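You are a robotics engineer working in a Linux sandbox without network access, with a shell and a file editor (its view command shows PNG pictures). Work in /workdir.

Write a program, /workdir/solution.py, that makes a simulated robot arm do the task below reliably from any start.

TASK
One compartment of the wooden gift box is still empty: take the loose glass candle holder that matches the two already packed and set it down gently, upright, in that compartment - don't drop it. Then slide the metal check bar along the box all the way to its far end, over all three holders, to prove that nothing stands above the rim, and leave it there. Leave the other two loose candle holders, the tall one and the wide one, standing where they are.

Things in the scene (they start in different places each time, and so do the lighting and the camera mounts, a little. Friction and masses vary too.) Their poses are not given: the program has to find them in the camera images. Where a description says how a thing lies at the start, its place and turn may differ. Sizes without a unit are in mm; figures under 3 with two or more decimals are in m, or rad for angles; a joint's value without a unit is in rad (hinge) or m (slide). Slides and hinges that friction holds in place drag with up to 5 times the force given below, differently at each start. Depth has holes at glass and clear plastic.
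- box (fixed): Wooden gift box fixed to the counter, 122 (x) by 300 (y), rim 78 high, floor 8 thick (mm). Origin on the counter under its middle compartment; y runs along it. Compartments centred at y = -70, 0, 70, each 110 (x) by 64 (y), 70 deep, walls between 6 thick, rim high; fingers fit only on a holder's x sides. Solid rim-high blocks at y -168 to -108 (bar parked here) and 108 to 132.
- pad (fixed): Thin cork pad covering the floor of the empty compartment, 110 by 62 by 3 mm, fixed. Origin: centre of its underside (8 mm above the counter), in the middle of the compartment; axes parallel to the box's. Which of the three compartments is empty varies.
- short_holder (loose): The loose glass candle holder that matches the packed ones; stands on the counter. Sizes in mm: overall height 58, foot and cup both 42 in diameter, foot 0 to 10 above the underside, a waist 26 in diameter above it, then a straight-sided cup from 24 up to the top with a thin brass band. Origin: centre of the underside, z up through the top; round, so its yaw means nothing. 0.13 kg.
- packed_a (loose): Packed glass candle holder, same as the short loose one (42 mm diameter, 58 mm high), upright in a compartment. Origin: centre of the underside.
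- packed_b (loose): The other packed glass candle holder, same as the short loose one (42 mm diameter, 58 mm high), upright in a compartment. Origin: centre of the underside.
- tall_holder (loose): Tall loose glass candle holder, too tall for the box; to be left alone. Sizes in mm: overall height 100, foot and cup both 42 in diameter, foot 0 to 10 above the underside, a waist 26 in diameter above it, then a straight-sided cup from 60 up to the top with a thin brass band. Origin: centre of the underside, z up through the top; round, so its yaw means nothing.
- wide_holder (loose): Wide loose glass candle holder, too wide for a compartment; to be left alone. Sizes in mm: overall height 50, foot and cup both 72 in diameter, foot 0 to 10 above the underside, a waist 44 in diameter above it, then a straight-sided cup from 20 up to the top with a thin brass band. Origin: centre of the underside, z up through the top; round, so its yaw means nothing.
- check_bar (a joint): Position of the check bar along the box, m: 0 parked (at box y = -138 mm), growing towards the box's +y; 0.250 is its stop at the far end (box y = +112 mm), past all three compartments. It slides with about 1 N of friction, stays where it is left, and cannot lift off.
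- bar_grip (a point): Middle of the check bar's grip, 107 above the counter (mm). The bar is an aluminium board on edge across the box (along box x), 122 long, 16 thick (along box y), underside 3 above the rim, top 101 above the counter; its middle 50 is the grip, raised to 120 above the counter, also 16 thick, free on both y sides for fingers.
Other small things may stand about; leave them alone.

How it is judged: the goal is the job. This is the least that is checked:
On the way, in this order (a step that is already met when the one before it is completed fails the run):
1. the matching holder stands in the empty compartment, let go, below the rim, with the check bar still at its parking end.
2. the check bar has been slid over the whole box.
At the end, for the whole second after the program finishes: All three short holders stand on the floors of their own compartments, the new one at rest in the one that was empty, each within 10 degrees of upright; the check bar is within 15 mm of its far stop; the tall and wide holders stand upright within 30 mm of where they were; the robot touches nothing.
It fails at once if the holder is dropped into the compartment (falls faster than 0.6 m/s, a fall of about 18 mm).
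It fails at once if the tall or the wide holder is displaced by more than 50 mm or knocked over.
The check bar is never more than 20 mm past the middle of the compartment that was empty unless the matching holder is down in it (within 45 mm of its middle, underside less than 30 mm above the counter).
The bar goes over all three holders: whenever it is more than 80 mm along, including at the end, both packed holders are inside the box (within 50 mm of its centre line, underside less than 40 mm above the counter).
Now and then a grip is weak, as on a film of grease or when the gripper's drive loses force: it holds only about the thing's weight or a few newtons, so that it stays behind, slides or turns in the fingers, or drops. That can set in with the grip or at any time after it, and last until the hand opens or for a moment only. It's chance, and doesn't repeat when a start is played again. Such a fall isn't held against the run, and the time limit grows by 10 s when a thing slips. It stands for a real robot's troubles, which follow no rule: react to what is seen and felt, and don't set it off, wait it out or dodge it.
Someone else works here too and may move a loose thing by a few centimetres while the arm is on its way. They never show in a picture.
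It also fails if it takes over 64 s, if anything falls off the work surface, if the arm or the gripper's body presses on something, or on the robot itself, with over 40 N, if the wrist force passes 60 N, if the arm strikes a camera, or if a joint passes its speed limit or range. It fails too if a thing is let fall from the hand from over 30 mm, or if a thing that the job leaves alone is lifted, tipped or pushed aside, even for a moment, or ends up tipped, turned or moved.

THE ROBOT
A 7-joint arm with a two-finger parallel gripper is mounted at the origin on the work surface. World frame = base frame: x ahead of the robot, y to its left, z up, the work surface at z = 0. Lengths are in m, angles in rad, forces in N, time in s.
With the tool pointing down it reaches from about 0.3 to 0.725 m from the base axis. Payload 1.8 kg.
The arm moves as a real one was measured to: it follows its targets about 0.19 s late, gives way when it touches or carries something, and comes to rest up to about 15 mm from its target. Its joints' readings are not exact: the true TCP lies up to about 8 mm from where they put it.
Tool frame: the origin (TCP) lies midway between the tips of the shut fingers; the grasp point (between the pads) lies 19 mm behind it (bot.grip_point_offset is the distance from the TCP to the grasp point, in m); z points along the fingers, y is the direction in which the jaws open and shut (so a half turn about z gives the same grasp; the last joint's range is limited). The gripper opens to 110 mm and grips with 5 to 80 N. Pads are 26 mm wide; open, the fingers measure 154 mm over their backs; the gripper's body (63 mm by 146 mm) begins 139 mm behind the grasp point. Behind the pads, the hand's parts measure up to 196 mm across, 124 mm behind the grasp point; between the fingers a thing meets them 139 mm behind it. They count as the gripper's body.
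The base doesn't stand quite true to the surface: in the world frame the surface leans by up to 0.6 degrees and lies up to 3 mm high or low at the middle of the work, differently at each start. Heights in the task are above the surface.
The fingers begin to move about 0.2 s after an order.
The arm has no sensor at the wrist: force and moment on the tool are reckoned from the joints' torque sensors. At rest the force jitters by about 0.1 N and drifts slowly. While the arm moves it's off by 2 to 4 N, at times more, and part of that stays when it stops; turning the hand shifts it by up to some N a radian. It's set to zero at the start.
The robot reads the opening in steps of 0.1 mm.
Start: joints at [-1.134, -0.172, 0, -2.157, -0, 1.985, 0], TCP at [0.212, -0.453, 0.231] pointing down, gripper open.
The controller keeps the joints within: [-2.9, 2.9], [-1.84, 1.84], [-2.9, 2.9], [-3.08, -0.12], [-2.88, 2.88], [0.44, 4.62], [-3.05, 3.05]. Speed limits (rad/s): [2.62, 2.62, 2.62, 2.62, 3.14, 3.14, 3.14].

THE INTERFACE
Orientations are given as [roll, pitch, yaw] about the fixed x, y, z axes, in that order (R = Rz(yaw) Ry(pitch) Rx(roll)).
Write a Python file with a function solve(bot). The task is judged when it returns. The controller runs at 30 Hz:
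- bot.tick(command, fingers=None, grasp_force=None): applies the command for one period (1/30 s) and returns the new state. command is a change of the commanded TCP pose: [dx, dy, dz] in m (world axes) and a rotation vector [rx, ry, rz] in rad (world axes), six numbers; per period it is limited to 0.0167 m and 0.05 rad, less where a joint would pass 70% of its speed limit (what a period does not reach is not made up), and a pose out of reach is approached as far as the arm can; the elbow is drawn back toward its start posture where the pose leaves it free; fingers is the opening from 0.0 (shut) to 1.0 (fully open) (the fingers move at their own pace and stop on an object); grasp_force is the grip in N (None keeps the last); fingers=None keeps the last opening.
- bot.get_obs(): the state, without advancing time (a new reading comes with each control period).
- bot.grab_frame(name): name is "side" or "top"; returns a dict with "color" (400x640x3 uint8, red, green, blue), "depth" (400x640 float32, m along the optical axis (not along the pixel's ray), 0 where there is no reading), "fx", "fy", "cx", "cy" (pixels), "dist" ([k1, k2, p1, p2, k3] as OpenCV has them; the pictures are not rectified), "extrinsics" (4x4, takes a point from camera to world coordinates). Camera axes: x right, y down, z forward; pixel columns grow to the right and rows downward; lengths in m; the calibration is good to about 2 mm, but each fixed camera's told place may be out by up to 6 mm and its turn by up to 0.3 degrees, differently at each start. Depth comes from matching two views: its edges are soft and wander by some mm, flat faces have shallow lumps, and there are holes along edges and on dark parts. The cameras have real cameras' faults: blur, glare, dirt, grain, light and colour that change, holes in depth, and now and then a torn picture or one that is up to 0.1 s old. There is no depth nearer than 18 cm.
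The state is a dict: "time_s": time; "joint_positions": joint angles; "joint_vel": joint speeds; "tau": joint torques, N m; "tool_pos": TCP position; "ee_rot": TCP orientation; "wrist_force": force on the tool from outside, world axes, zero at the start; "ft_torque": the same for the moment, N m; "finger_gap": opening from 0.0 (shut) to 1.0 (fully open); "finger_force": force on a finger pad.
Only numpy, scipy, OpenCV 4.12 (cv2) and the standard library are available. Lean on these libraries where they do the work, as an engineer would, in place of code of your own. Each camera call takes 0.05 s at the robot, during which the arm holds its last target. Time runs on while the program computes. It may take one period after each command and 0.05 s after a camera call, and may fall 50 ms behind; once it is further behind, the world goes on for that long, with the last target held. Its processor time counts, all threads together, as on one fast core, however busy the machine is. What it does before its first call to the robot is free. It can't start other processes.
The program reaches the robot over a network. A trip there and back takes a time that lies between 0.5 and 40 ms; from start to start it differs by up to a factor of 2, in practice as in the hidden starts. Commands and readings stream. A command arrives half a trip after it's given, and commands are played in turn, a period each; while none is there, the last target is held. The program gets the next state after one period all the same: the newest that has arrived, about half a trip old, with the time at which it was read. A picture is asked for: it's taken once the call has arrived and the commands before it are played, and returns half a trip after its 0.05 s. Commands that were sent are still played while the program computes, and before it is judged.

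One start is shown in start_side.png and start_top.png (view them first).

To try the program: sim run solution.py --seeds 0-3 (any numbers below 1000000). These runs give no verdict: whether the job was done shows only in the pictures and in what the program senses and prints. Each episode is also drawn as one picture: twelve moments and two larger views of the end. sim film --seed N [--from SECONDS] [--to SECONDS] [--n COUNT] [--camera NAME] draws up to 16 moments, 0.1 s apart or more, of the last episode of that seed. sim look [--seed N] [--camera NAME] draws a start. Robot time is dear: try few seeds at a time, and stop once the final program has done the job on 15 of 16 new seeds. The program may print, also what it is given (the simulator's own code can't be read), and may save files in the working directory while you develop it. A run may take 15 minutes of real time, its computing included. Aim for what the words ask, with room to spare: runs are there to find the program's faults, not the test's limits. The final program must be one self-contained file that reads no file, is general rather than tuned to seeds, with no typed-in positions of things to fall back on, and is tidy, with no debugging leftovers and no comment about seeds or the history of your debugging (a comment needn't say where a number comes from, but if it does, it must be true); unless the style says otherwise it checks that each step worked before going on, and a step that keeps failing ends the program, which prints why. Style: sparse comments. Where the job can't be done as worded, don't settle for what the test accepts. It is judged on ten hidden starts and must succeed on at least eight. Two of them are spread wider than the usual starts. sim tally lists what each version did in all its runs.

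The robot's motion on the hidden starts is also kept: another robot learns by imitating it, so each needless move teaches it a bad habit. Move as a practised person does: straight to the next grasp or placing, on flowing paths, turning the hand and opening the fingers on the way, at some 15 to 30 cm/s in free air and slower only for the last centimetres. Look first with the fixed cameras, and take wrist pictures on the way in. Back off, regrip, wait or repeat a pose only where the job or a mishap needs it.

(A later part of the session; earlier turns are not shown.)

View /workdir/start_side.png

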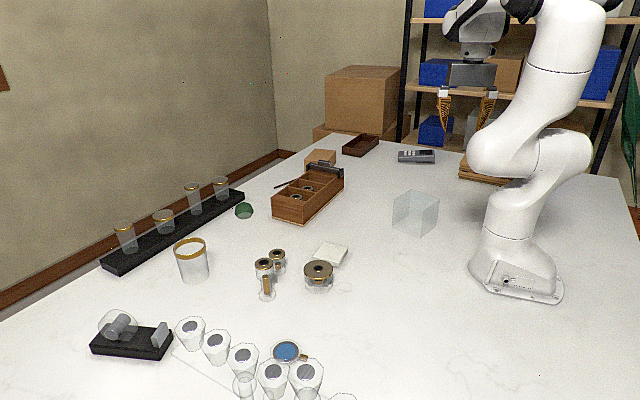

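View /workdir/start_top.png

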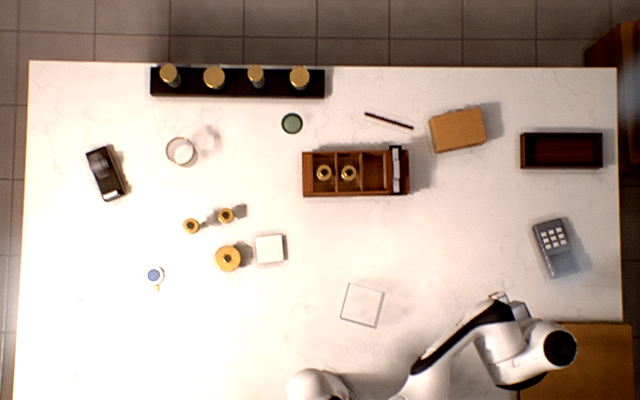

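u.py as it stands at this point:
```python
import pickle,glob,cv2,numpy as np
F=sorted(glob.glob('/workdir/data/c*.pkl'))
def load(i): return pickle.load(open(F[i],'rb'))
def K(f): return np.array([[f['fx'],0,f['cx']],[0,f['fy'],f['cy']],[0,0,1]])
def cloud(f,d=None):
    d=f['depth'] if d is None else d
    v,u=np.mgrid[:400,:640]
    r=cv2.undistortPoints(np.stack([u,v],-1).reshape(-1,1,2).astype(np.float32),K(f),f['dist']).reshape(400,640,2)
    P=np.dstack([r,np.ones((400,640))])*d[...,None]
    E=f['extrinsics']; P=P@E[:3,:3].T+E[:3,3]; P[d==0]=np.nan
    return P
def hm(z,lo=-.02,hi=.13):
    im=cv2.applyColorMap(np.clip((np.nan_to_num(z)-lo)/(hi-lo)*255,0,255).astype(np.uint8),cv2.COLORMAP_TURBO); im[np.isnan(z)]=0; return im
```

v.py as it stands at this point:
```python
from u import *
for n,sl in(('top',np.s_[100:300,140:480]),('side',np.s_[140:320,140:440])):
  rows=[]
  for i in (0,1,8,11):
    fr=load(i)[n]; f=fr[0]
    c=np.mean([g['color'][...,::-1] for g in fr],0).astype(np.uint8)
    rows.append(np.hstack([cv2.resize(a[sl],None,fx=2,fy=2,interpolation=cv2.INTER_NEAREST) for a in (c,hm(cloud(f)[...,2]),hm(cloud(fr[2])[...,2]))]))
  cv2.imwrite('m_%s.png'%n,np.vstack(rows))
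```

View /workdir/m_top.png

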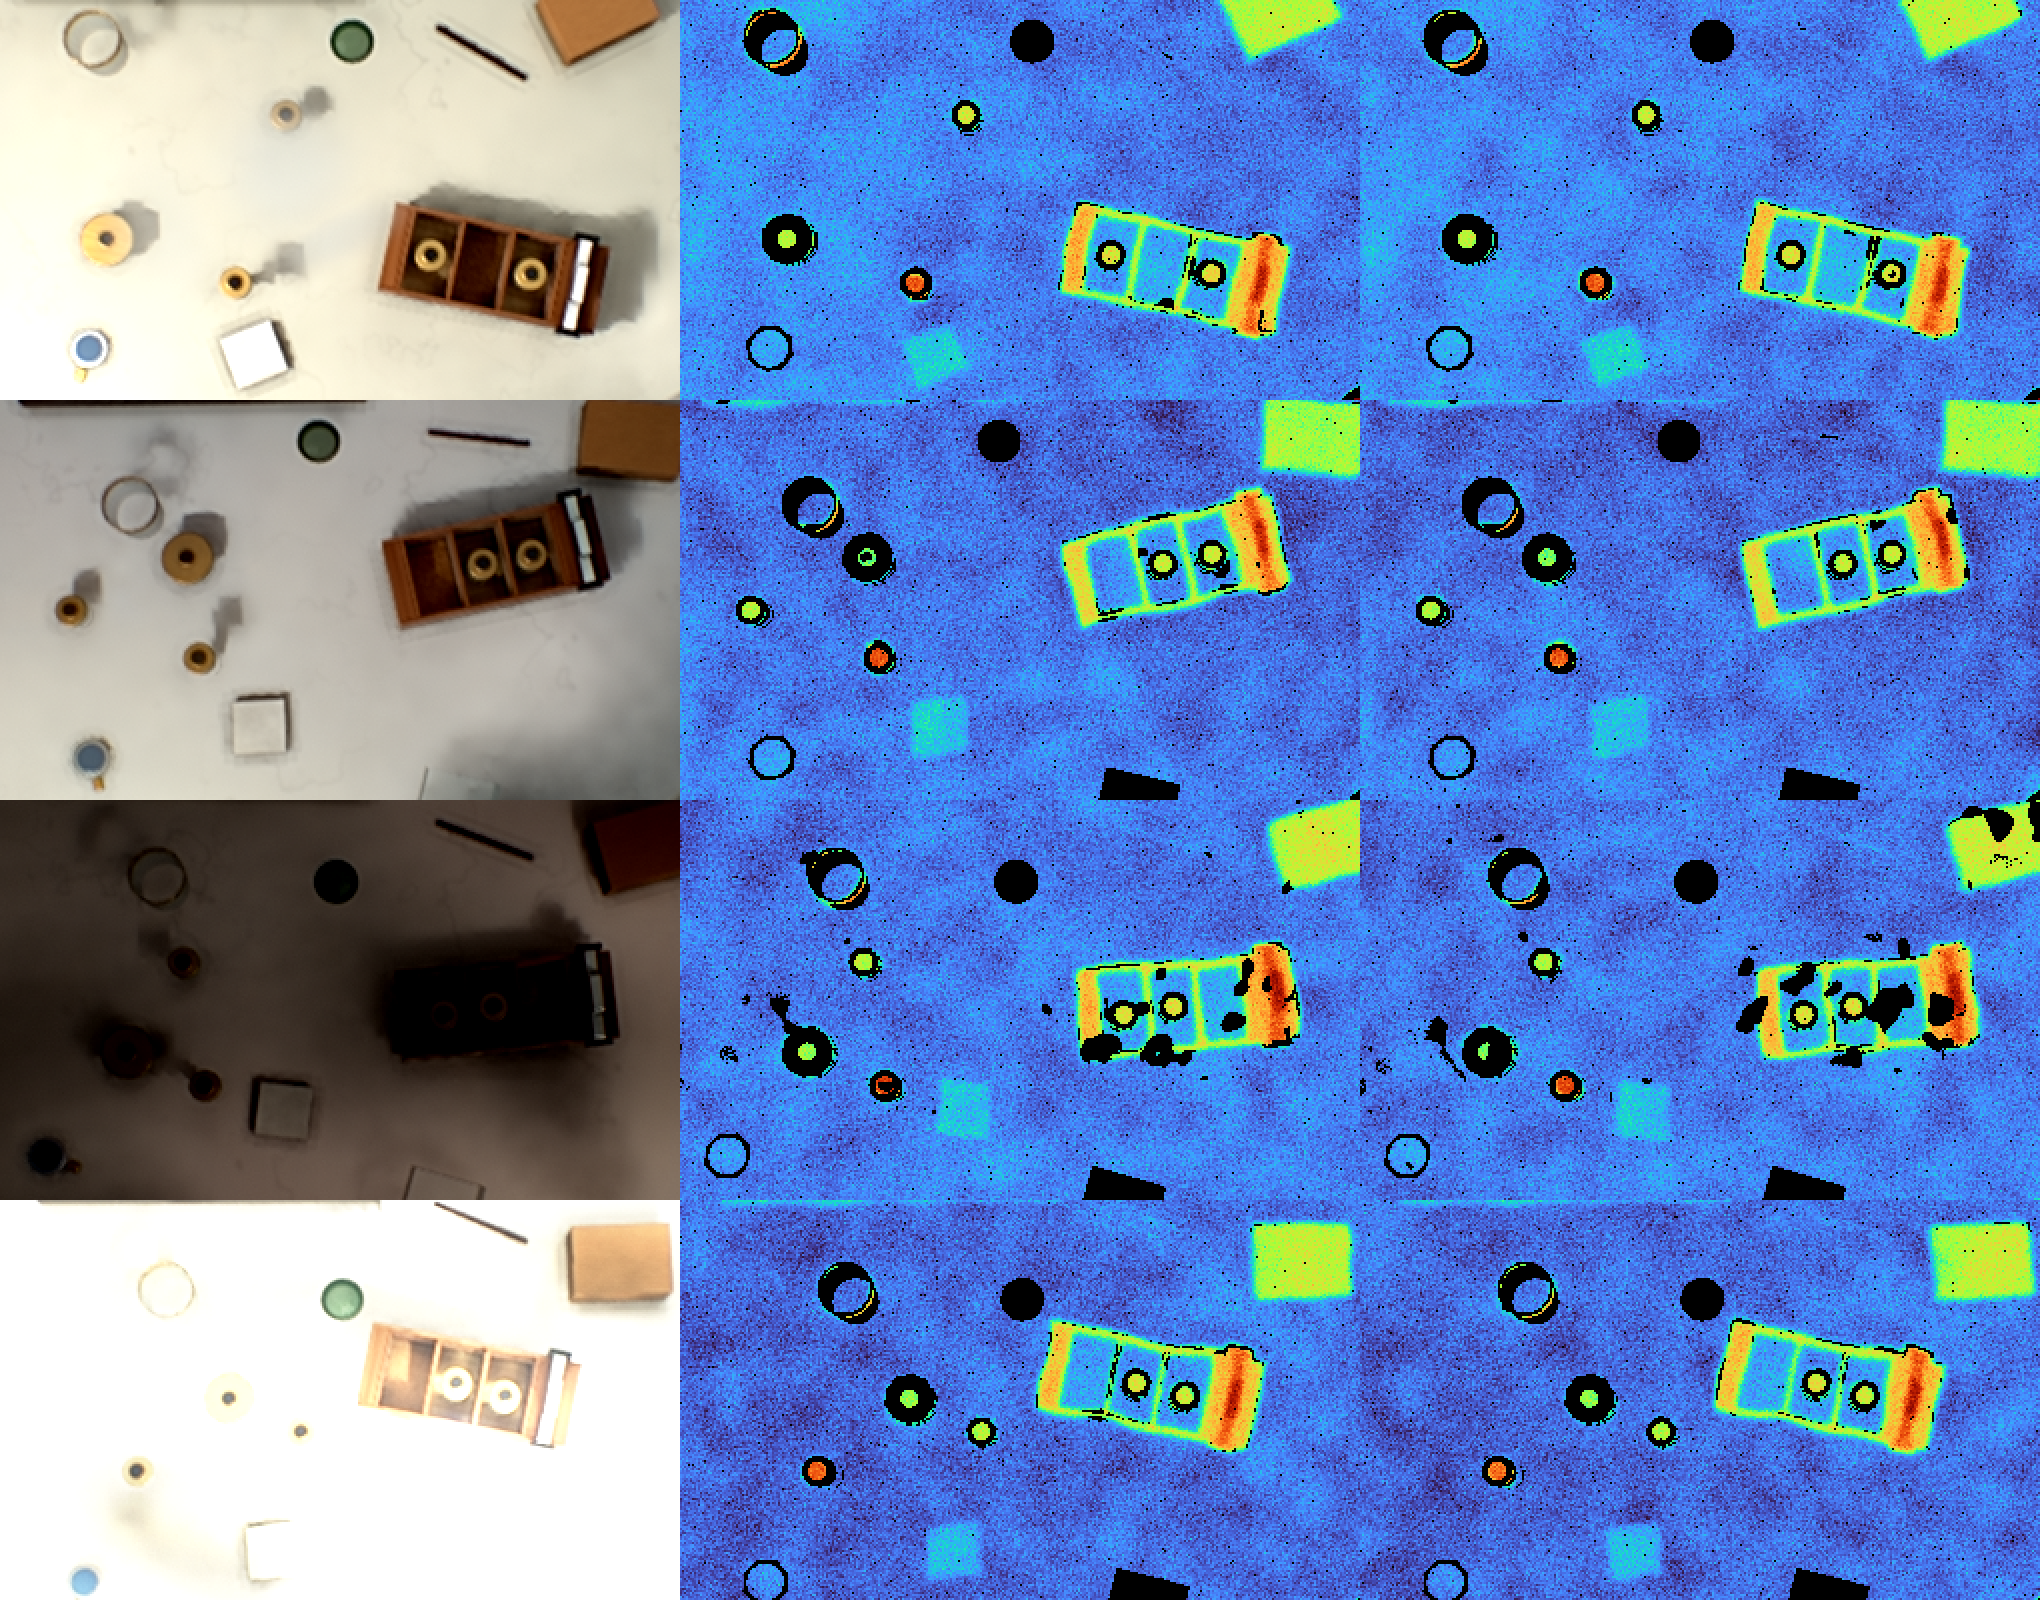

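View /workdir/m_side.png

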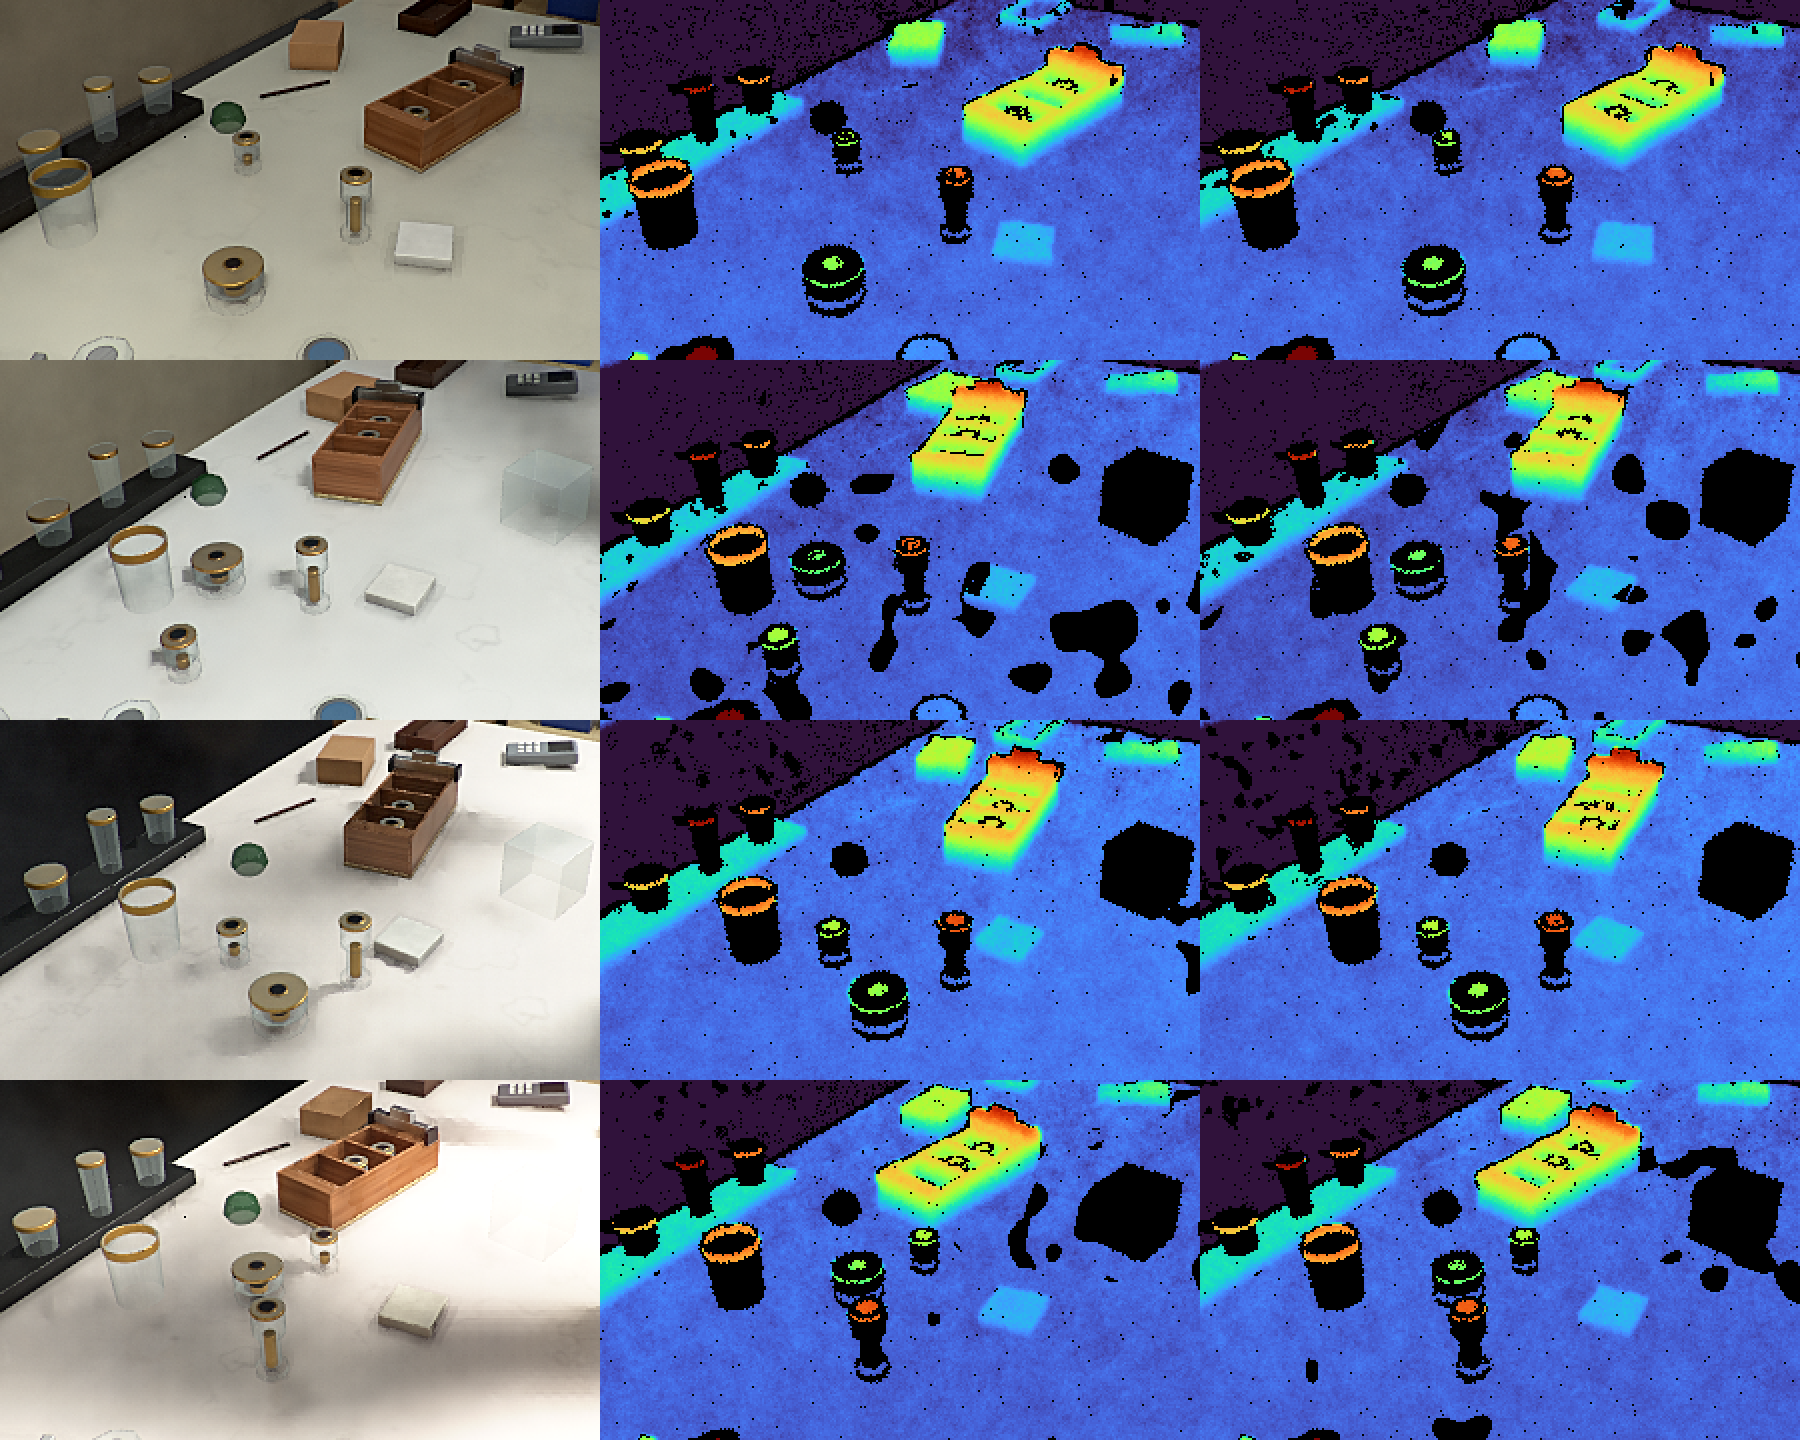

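```bash
cd /workdir; cat > perc.py <<'E'
import cv2
import numpy as np
from scipy import ndimage, optimize

RIM, PAD_TOP, HOLDER_H, HOLDER_R = 0.078, 0.011, 0.058, 0.021
SLOTS = (-0.070, 0.0, 0.070)
BAR_PARK, BAR_TRAVEL, BAR_TOP = -0.138, 0.250, 0.120

def rot2(a):
    return np.array([[np.cos(a), -np.sin(a)], [np.sin(a), np.cos(a)]])

class Camera:
    def __init__(self, frame):
        self.K = np.array([[frame["fx"], 0, frame["cx"]], [0, frame["fy"], frame["cy"]], [0, 0, 1]])
        self.dist = np.asarray(frame["dist"], float)
        E = np.asarray(frame["extrinsics"], float)
        self.R, self.origin = E[:3, :3], E[:3, 3]
        h, w = frame["depth"].shape
        uv = np.mgrid[:w, :h].T.reshape(-1, 1, 2).astype(np.float32)
        xy = cv2.undistortPoints(uv, self.K, self.dist).reshape(h, w, 2)
        self.rays = (np.dstack([xy, np.ones((h, w))]) @ self.R.T).astype(np.float32)
        self.plane = np.zeros(3)

    def project(self, pts):
        local = (np.reshape(pts, (-1, 3)) - self.origin) @ self.R
        return cv2.projectPoints(local, np.zeros(3), np.zeros(3), self.K, self.dist)[0][:, 0]

    def level(self, depth):
        p = self.origin + self.rays[::4, ::4] * depth[::4, ::4, None]
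        p = p[(abs(p[..., 2]) < 0.03) & (abs(p[..., 0] - 0.5) < 0.3) & (abs(p[..., 1]) < 0.5)]
        A = np.c_[p[:, :2], np.ones(len(p))]
        keep = np.ones(len(p), bool)
        for tol in (0.015, 0.010, 0.008, 0.008):
            self.plane = np.linalg.lstsq(A[keep], p[keep, 2], rcond=None)[0]
            keep = abs(A @ self.plane - p[:, 2]) < tol

    def points(self, depth, roi=np.s_[:, :]):
        p = self.origin + self.rays[roi] * depth[roi][..., None]
        p[..., 2] -= p[..., :2] @ self.plane[:2] + self.plane[2]
        return p

def fuse(depths):
    d = np.array(depths)
    n = (d > 0).sum(0)
    d = np.sort(np.where(d > 0, d, np.inf), 0)
    mid = np.take_along_axis(d, np.array([np.maximum(n - 1, 0) // 2, np.minimum(n // 2, len(d) - 1)]), 0).mean(0)
    return np.where(n > 0, mid, np.nan), 1 - n / len(d)
E
cat > v.py <<'E'
from u import *
from perc import *
rows=[]
for i in range(12):
    D=load(i); out=[]
    for n in ('top','side'):
        c=Camera(D[n][0]); d,hole=fuse([f['depth'] for f in D[n]]); c.level(d); out.append(np.round([c.plane[0]*57.3,c.plane[1]*57.3,1e3*(c.plane@[.5,0,1])],2))
    print(i,out)
    if i in (0,1,2,8):
        f=D['side'][0]; sl=np.s_[0:150,410:540]
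        dd=hm(np.where(f['depth']>0,f['depth'],np.nan),1.15,1.4)
        rows.append(np.vstack([cv2.resize(a[sl],None,fx=4,fy=4,interpolation=cv2.INTER_NEAREST) for a in (f['color'][...,::-1],dd)]))
cv2.imwrite('m.png',np.hstack(rows))
E
python3 v.py
```

View /workdir/m.png

```text
0 [array([-0.07,  0.42,  3.52]), array([-0.33,  0.46, -3.97])]
1 [array([-0.6 ,  0.23,  0.54]), array([-0.6 , -0.14, -2.71])]
2 [array([ 0.66, -0.05, -6.93]), array([ 0.62, -0.13,  2.93])]
3 [array([-0.36, -0.07,  2.32]), array([-0.49,  0.01, -2.19])]
4 [array([0.24, 0.41, 4.85]), array([0.31, 0.5 , 0.38])]
5 [array([-0.06,  0.58, -6.35]), array([-0.01,  0.62, -3.15])]
6 [array([-0.37, -0.23, -0.07]), array([ -0.56,   0.05, -11.39])]
7 [array([-0.35,  0.03,  0.83]), array([-0.17,  0.1 ,  5.  ])]
8 [array([-0.29, -0.15,  2.74]), array([-0.33, -0.18,  1.19])]
9 [array([0.43, 0.48, 1.05]), array([0.18, 0.46, 1.78])]
10 [array([-0.34,  0.41,  1.08]), array([-0.55,  0.39, -1.62])]
11 [array([ 0.15, -0.31, -0.74]), array([ 0.2 , -0.09, -1.94])]
```

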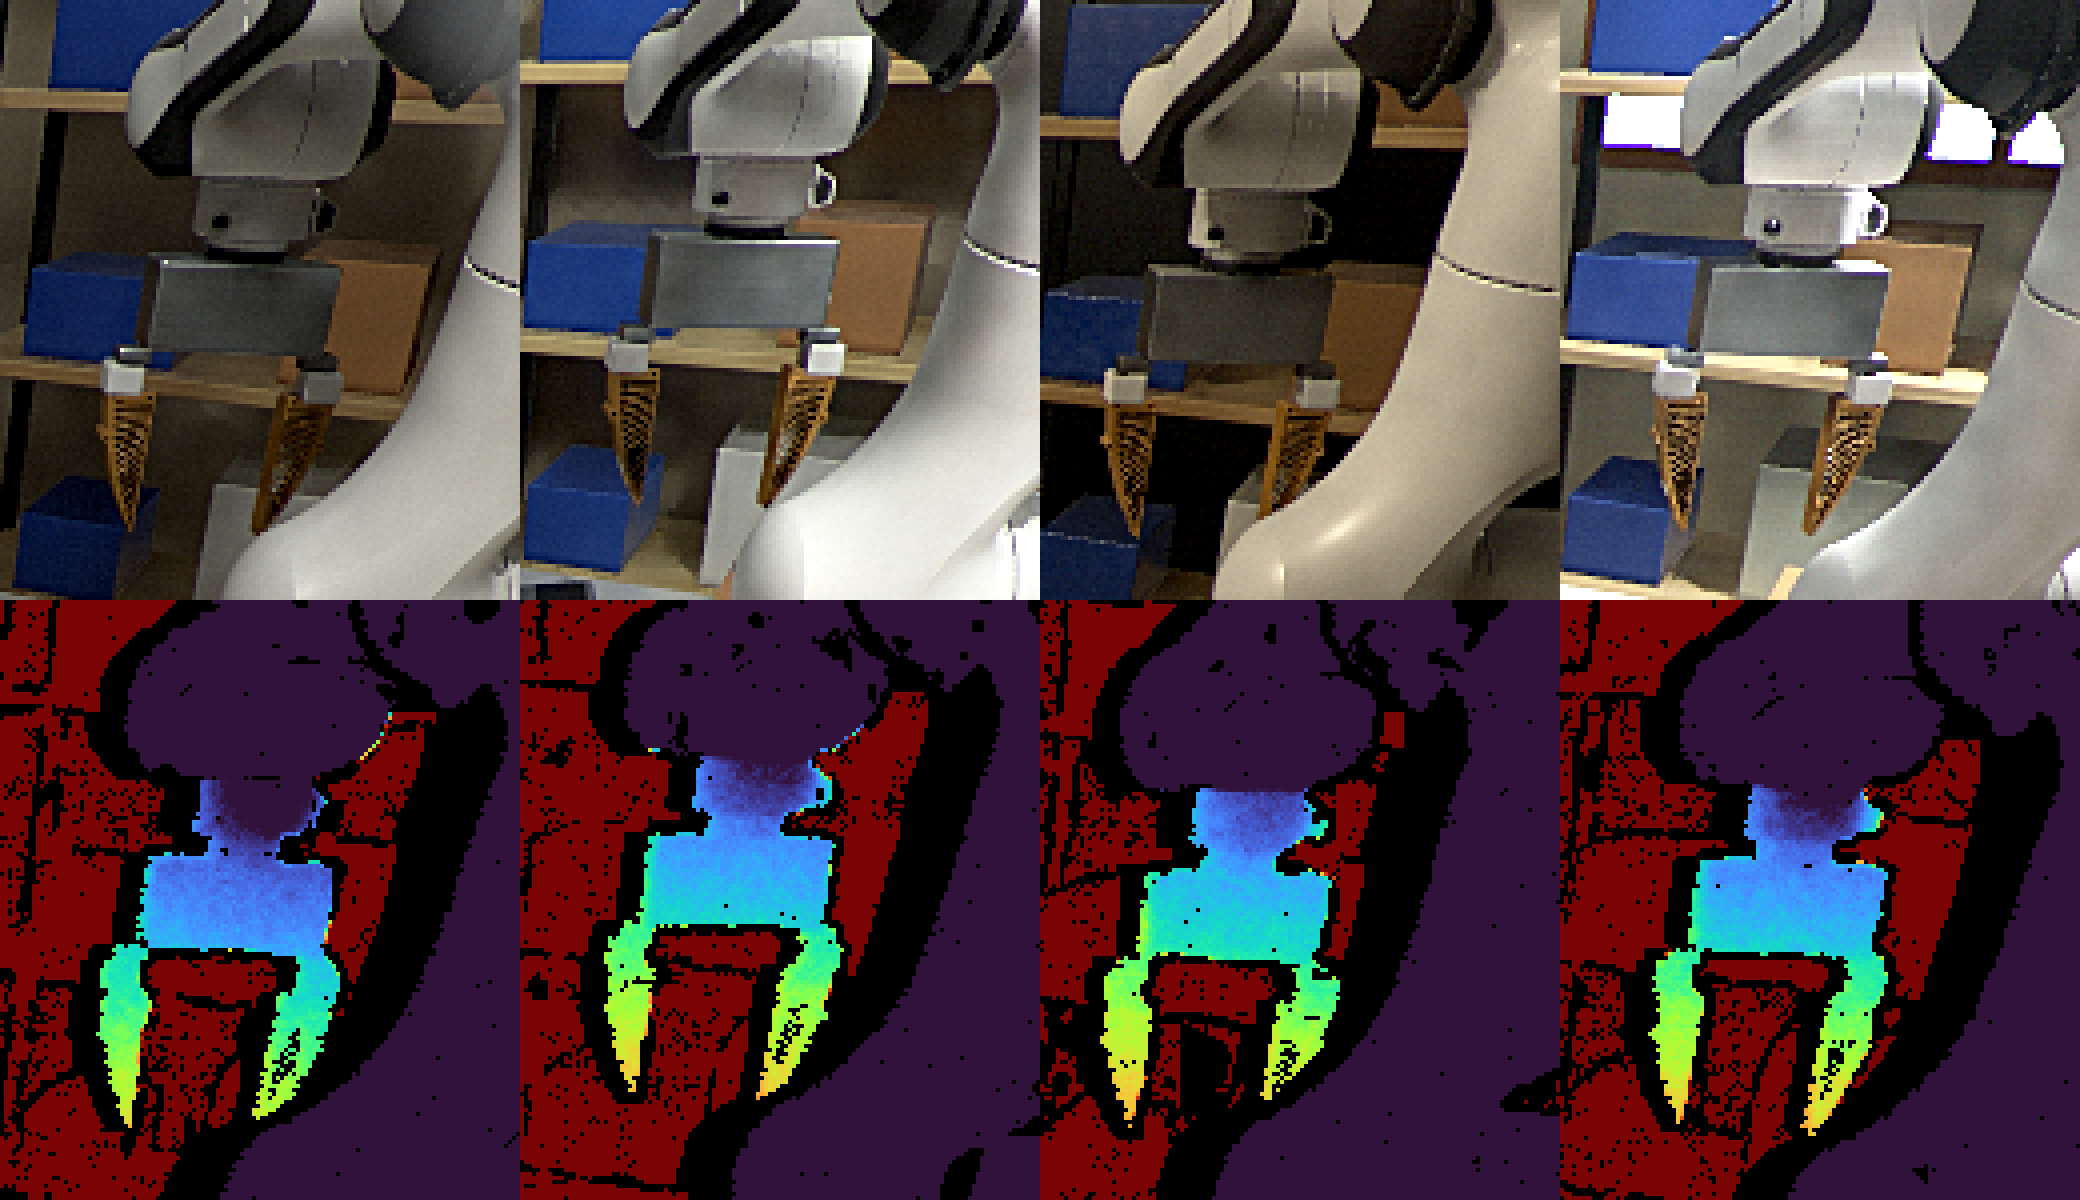

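```bash
cd /workdir; cat >> perc.py <<'E'

def cuboid(x, y, z):
    lo, hi = np.array([x, y, z]).T / 1000
    return np.array([(lo + hi) / 2, (hi - lo) / 2])

BOX_PARTS = np.array(
    [cuboid((-61, 61), y, (0, 78)) for y in ((-168, -102), (-38, -32), (32, 38), (102, 132))]
    + [cuboid(x, (-168, 132), (0, 78)) for x in ((-61, -55), (55, 61))]
    + [cuboid((-61, 61), (-168, 132), (0, 8)),
       cuboid((-61, 61), (-146, -130), (81, 101)), cuboid((-25, 25), (-146, -130), (101, 120))])

def distance(p, parts):
    q = abs(p[:, None] - parts[:, 0]) - parts[:, 1]
    return (np.linalg.norm(np.maximum(q, 0), axis=2) + np.minimum(q.max(2), 0)).min(1)

def to_box(p, pose):
    return np.concatenate([(p[..., :2] - pose[:2]) @ rot2(pose[2]), p[..., 2:]], -1)

def box_relief(xy):
    inside = (abs(xy[..., None, :] - BOX_PARTS[:, 0, :2]) <= BOX_PARTS[:, 1, :2]).all(-1)
    return (inside * BOX_PARTS[:, :, 2].sum(1)).max(-1)

CELL = 0.004
GRID0, GRID_N = np.array([0.15, -0.65]), (190, 325)

def height_map(p):
    p = p[np.isfinite(p[..., 2]) & (p[..., 2] < 0.16)]
    ij = np.round((p[:, :2] - GRID0) / CELL).astype(int)
    ok = ((ij >= 0) & (ij < GRID_N)).all(1)
    grid = np.zeros(GRID_N, np.float32)
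    np.maximum.at(grid, tuple(ij[ok].T), p[ok, 2])
    return grid

def find_box(p):
    grid = cv2.resize(height_map(p)[:, :-1], None, fx=0.5, fy=0.5, interpolation=cv2.INTER_AREA)
    n = 24
    xy = (np.mgrid[-n:n + 1, -n:n + 1].transpose(1, 2, 0)) * 2 * CELL
    fine = (np.mgrid[:4 * (2 * n + 1), :4 * (2 * n + 1)].transpose(1, 2, 0) - (8 * n + 3) / 2) * CELL / 2
    relief = cv2.resize(cv2.dilate(box_relief(fine).astype(np.float32), np.ones((3, 3))), (2 * n + 1,) * 2, interpolation=cv2.INTER_AREA)
    grid = np.pad(grid, n)
    best = (-1, None)
    for deg in range(-180, 180, 5):
        t = cv2.warpAffine(relief, cv2.getRotationMatrix2D((n, n), deg, 1), relief.shape)
        _, score, _, (j, i) = cv2.minMaxLoc(cv2.matchTemplate(grid, t, cv2.TM_CCORR) - 0.5 * (t ** 2).sum())
        if score > best[0]:
            best = score, np.array([*(GRID0 + CELL * (2 * np.array([i, j]) + 0.5)), np.radians(deg)])
    return best[1], best[0] / (0.5 * (relief ** 2).sum())

def fit_box(p, pose):
    for margin in (0.02, 0.008):
        q = to_box(p, pose)
        near = (abs(q[..., 0]) < 0.061 + margin) & (abs(q[..., 1] + 0.018) < 0.15 + margin) & (q[..., 2] > 0.025) & (q[..., 2] < 0.13)
        for s in SLOTS:
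            near &= ~((abs(q[..., 0]) < 0.04) & (abs(q[..., 1] - s) < 0.022))
        pts = p[near]
        pts = pts[::len(pts) // 1000 + 1]
        r = optimize.least_squares(lambda v: distance(to_box(pts, v), BOX_PARTS), pose, loss="cauchy", f_scale=0.004, x_scale=[1, 1, 8], max_nfev=12, ftol=1e-4)
        pose = r.x
    return pose, np.median(abs(r.fun))

def ring(r0, r1, n=15):
    r = np.hypot(*np.mgrid[-n:n + 1, -n:n + 1])
    k = ((r >= r0) & (r <= r1)).astype(np.float32)
    return k / k.sum()

def find_holders(cam, depth, holes):
    p = cam.points(depth)
    h = p[..., 2]
    px = cam.K[0, 0] / (cam.origin[2] - HOLDER_H)
    raised = ((h > 0.03) & (h < 0.125)).astype(np.float32)
    holes = holes.astype(np.float32)
    mean = lambda im, r0, r1: cv2.filter2D(im, -1, ring(r0 * px, r1 * px))
    score = mean(raised, 0, 0.010) * mean(holes, 0.014, 0.019)
    skirt = mean(holes, 0.026, 0.033)
    found = []
    for v, u in np.argwhere((score > 0.4) & (score == cv2.dilate(score, np.ones((15, 15))))):
        win = np.s_[max(v - 6, 0):v + 7, max(u - 6, 0):u + 7]
        vv, uu = np.mgrid[win[0].start:win[0].start + h[win].shape[0], win[1].start:win[1].start + h[win].shape[1]]
        disc = (raised[win] > 0) & (np.hypot(vv - v, uu - u) < 0.015 * px) & (holes[win] < 0.8)
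        top = np.median(p[win][disc], 0)
        top[:2] = p[win][disc][:, :2].mean(0)
        if all(np.linalg.norm(top - f[0]) > 0.02 for f in found):
            found.append((top, score[v, u], skirt[v, u]))
    return found
E
cat > v.py <<'E'
from u import *
from perc import *
import time
np.set_printoptions(precision=1,suppress=True,linewidth=200)
Q={'top':[],'side':[]}
for i in range(12):
    D=load(i); C={};P={};t=time.process_time()
    for n in ('side','top'):
        c=Camera(D[n][0]); d,hole=fuse([f['depth'] for f in D[n]]); c.level(d); C[n]=c; P[n]=c.points(d)
    t1=time.process_time()
    b0,s=find_box(P['top']); t2=time.process_time(); b,r=fit_box(P['top'],b0); bs,rs=fit_box(P['side'],b); t3=time.process_time()
    H=find_holders(c,d,hole); t4=time.process_time()
    S=np.array([1e3,1e3,57.3])
    print(i,b*S,(b0-b)*S,(bs-b)*S,'%.2f %.4f %.4f'%(s,r,rs),np.diff([t,t1,t2,t3,t4])*1e3)
    for top,sc,sk in H: print('     ',top*1e3,'%.2f %.2f'%(sc,sk), to_box(top,b)*1e3 if np.linalg.norm(top[:2]-b[:2])<.1 else '')
    Q['top'].append(to_box(P['top'],b).reshape(-1,3));Q['side'].append(to_box(P['side'],bs).reshape(-1,3))
ims=[]
for n in Q:
    q=np.vstack(Q[n]); q=q[(abs(q[:,0])<.1)&(abs(q[:,1])<.2)&(q[:,2]>.02)&(q[:,2]<.14)]
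    im=np.zeros((500+320,1000,3),np.uint8); col=hm(q[:,2:])[:,0]
    im[(q[:,0]*2500+250).astype(int),(q[:,1]*2500+500).astype(int)]=col
    im[(849-q[:,2]*2500).astype(int),(q[:,1]*2500+500).astype(int)]=col
    for c_,h_ in BOX_PARTS: cv2.rectangle(im,(int((c_[1]-h_[1])*2500+500),int((c_[0]-h_[0])*2500+250)),(int((c_[1]+h_[1])*2500+500),int((c_[0]+h_[0])*2500+250)),(255,255,255))
    ims.append(im)
cv2.imwrite('m.png',np.hstack(ims))
E
OMP_NUM_THREADS=1 OPENBLAS_NUM_THREADS=1 python3 v.py
```

View /workdir/m.png

```text
0 [ 458.3 -156.4  -12.7] [-2.3 -3.6  2.7] [-5.7 -0.2  0.3] 0.80 0.0022 0.0013 [90.8 36.3 84.5 24.1]
      [669.9 112.2  59.6] 1.00 0.05 
      [650.9 610.   64.8] 0.49 0.51 
      [499.3 360.4  51.4] 1.00 1.00 
      [472.8 -87.2  65. ] 1.00 0.00 [-1.1 70.7 65. ]
      [ 446.2 -224.4   69.6] 1.00 0.07 [  3.1 -68.9  69.6]
      [435.1 178.9  95.7] 1.00 0.02 
      [  84.  -608.4   71. ] 0.41 0.13 
1 [ 592.3 -148.6   11.2] [-0.3 -3.4 -1.2] [  6.1 -13.1  -0.6] 0.80 0.0023 0.0014 [87.8 36.9 93.2 24.2]
      [873.2 471.   34.6] 0.43 0.46 
      [637.3 620.2  59. ] 0.55 0.54 
      [ 602.6 -217.    65.1] 0.97 0.12 [ -3.1 -69.1  65.1]
      [610.2 268.8  48.1] 1.00 1.00 
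      [ 591.5 -147.8   62.6] 1.00 0.11 [-0.6  1.  62.6]
      [537.5 429.9  56.1] 1.00 0.07 
      [464.5 246.8 100.1] 1.00 0.02 
2 [ 578.7 -209.7    1.3] [-2.7  1.7 -1.3] [-4.  11.2  0.2] 0.83 0.0021 0.0016 [80.1 35.9 99.4 25.5]
      [646.7 606.9  55.8] 0.48 0.51 
      [584.1 216.   51.3] 1.00 1.00 
      [ 577.6 -139.4   69.5] 0.98 0.01 [ 0.4 70.3 69.5]
      [ 577.9 -210.2   63.5] 1.00 0.04 [-0.8 -0.6 63.5]
      [526.8 377.7 100.4] 1.00 0.12 
      [371.2 269.6  61. ] 1.00 0.01 
      [  91.9 -627.3   74.4] 0.46 0.14 
3 [ 533.2 -155.2  -11.7] [2.8 3.2 1.7] [ 1.5 -7.3  1.3] 0.83 0.0022 0.0013 [76.7 38.1 94.6 25.9]
      [907.  172.4  40.2] 0.41 0.54 
      [888.4 477.   33.4] 0.46 0.36 
      [889.3  41.8  37.7] 0.42 0.40 
      [647.8 614.4  58.5] 0.53 0.52 
      [584.9 220.8  53.2] 1.00 1.00 
      [532.1 356.2  98.7] 1.00 0.10 
      [ 533.1 -155.8   63.6] 1.00 0.04 [ 0.1 -0.6 63.6]
      [523.4 102.   54.4] 0.99 0.01 
      [ 520.4 -224.3   66.6] 1.00 0.07 [  1.6 -70.3  66.6]
      [  82.9 -606.9   72. ] 0.46 0.15 
4 [483.3 -28.6 -10.1] [-3.3 -3.4  0.1] [-3.5  3.6 -0.7] 0.80 0.0022 0.0013 [ 77.1  35.2 112.7  25. ]
      [910.6 167.7  39.7] 0.40 0.66 
      [906.9  34.9  36.8] 0.53 0.40 
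      [655.6 611.4  55.5] 0.58 0.51 
      [581.2 259.5  51.1] 1.00 1.00 
      [514.  453.9  57.2] 1.00 0.10 
      [485.6 207.7 100.7] 1.00 0.03 
      [492.1  39.2  64. ] 1.00 0.07 [-3.2 68.3 64. ]
      [482.1 -29.8  68.1] 1.00 0.07 [-0.9 -1.4 68.1]
      [ 206.8 -826.4   68.4] 0.50 0.17 
      [  91.8 -616.9   71.8] 0.45 0.15 
5 [528.6   8.2  -6.5] [-0.6 -0.2  1.5] [ 1.1 -1.   1.1] 0.87 0.0021 0.0011 [77.9 35.1 93.2 24.6]
      [885.3 102.7  34.9] 0.43 0.39 
      [664.1 192.7  55.1] 1.00 0.05 
      [647.8 610.9  57. ] 0.48 0.50 
      [539.9 321.6  48. ] 1.00 1.00 
      [529.3  77.6  62.6] 1.00 0.04 [-7.1 69.1 62.6]
      [515.  -61.8  67.2] 1.00 0.01 [ -5.6 -71.   67.2]
      [428.8 246.3 102.3] 0.98 0.06 
      [ 195.5 -828.1   68.9] 0.45 0.30 
6 [ 464.7 -261.7    6.5] [-0.7 -2.3 -1.5] [-2.9  4.2  0.3] 0.80 0.0023 0.0017 [79.5 34.4 83.3 24.7]
      [654.5 613.   55.7] 0.51 0.51 
      [533.4 393.4  54.3] 1.00 0.98 
      [530.5 295.2  60.6] 1.00 0.06 
      [489.8 217.4 100.9] 1.00 0.04 
      [ 474.6 -328.7   67.2] 1.00 0.09 [  2.3 -67.7  67.2]
      [ 449.7 -191.    67. ] 1.00 0.03 [-6.9 72.  67. ]
      [  90.5 -616.3   74.8] 0.45 0.13 
7 [ 444.1 -200.7   -3. ] [ 3.9  0.7 -2. ] [-0.7  5.  -0.5] 0.81 0.0023 0.0014 [76.8 33.9 75.5 24.3]
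      [645.  607.7  58.5] 0.50 0.57 
      [541.3 176.7  53.8] 1.00 1.00 
      [534.2 364.9  96.9] 1.00 0.13 
      [483.9 303.5  59.5] 1.00 0.04 
      [ 450.4 -131.3   66.4] 1.00 0.14 [ 2.7 69.7 66.4]
      [ 444.5 -201.3   65.5] 1.00 0.02 [ 0.5 -0.6 65.5]
      [ 198.3 -837.3   65.8] 0.51 0.44 
      [  26.2 -546.7   75.4] 0.71 0.41 
8 [ 540.3 -185.6    6.2] [ 3.7  1.6 -1.2] [-2.  -0.4  1. ] 0.86 0.0022 0.0013 [77.6 35.8 76.8 24.3]
      [647.8 606.2  55.9] 0.47 0.53 
      [590.8 247.9  57.5] 1.00 0.04 
      [ 538.6 -185.3   67.4] 1.00 0.13 [-1.6  0.5 67.4]
      [ 525.5 -116.8   64.2] 1.00 0.11 [-7.3 70.  64.2]
      [ 479.9 -173.4   48.3] 0.40 0.19 [-58.7  18.7  48.3]
      [464.2 322.8  47.7] 1.00 1.00 
      [418.1 208.  103.3] 1.00 0.06 
      [ 377.  -695.1   40.3] 0.57 0.12 
      [ 202.4 -686.7   69. ] 0.44 0.19 
9 [ 500.  -173.1   -6.6] [-4.  -2.9  1.6] [-5.5  5.7 -0.5] 0.84 0.0023 0.0014 [81.1 33.9 95.8 24.5]
      [649.  608.6  55.7] 0.50 0.53 
      [602.5 613.8  34.1] 0.41 0.25 
      [588.3 228.   53.4] 1.00 1.00 
      [ 509.7 -106.1   70.2] 1.00 0.06 [ 1.9 67.7 70.2]
      [ 498.1 -175.4   67.7] 1.00 0.07 [-1.7 -2.5 67.7]
      [474.  368.9 101.2] 1.00 0.07 
      [482.1 131.7  58.6] 1.00 0.01 
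      [  98.7 -609.9   75. ] 0.46 0.14 
10 [640.9 -62.5  -9.2] [-0.9 -1.5 -0.8] [-2.1  3.1  0.6] 0.85 0.0021 0.0012 [75.1 35.2 72.4 24.1]
      [648.8 615.1  58.7] 0.50 0.53 
      [650.1   5.3  64.8] 0.99 0.05 [-1.7 68.4 64.8]
      [639.9 -64.2  65.6] 1.00 0.05 [-0.7 -1.9 65.6]
      [614.8 223.6  96.5] 1.00 0.03 
      [511.3 364.6  49.8] 0.97 1.00 
      [372.6 305.5  59.5] 1.00 0.04 
      [  72.  -603.5   75.3] 0.46 0.15 
11 [ 567.8 -103.9  -12. ] [ 0.2 -0.1  2. ] [13.6 -0.6  0.2] 0.86 0.0021 0.0013 [72.5 33.4 78.  23.9]
      [635.  609.4  60.4] 0.47 0.51 
      [ 565.4 -104.6   66.6] 1.00 0.02 [-2.2 -1.2 66.6]
      [ 547.7 -172.5   64.4] 1.00 0.03 [ -5.4 -71.3  64.4]
      [547.  216.1  52.8] 1.00 1.00 
      [499.1 114.1  58.6] 1.00 0.01 
      [442.8 336.7 100.4] 1.00 0.03
```

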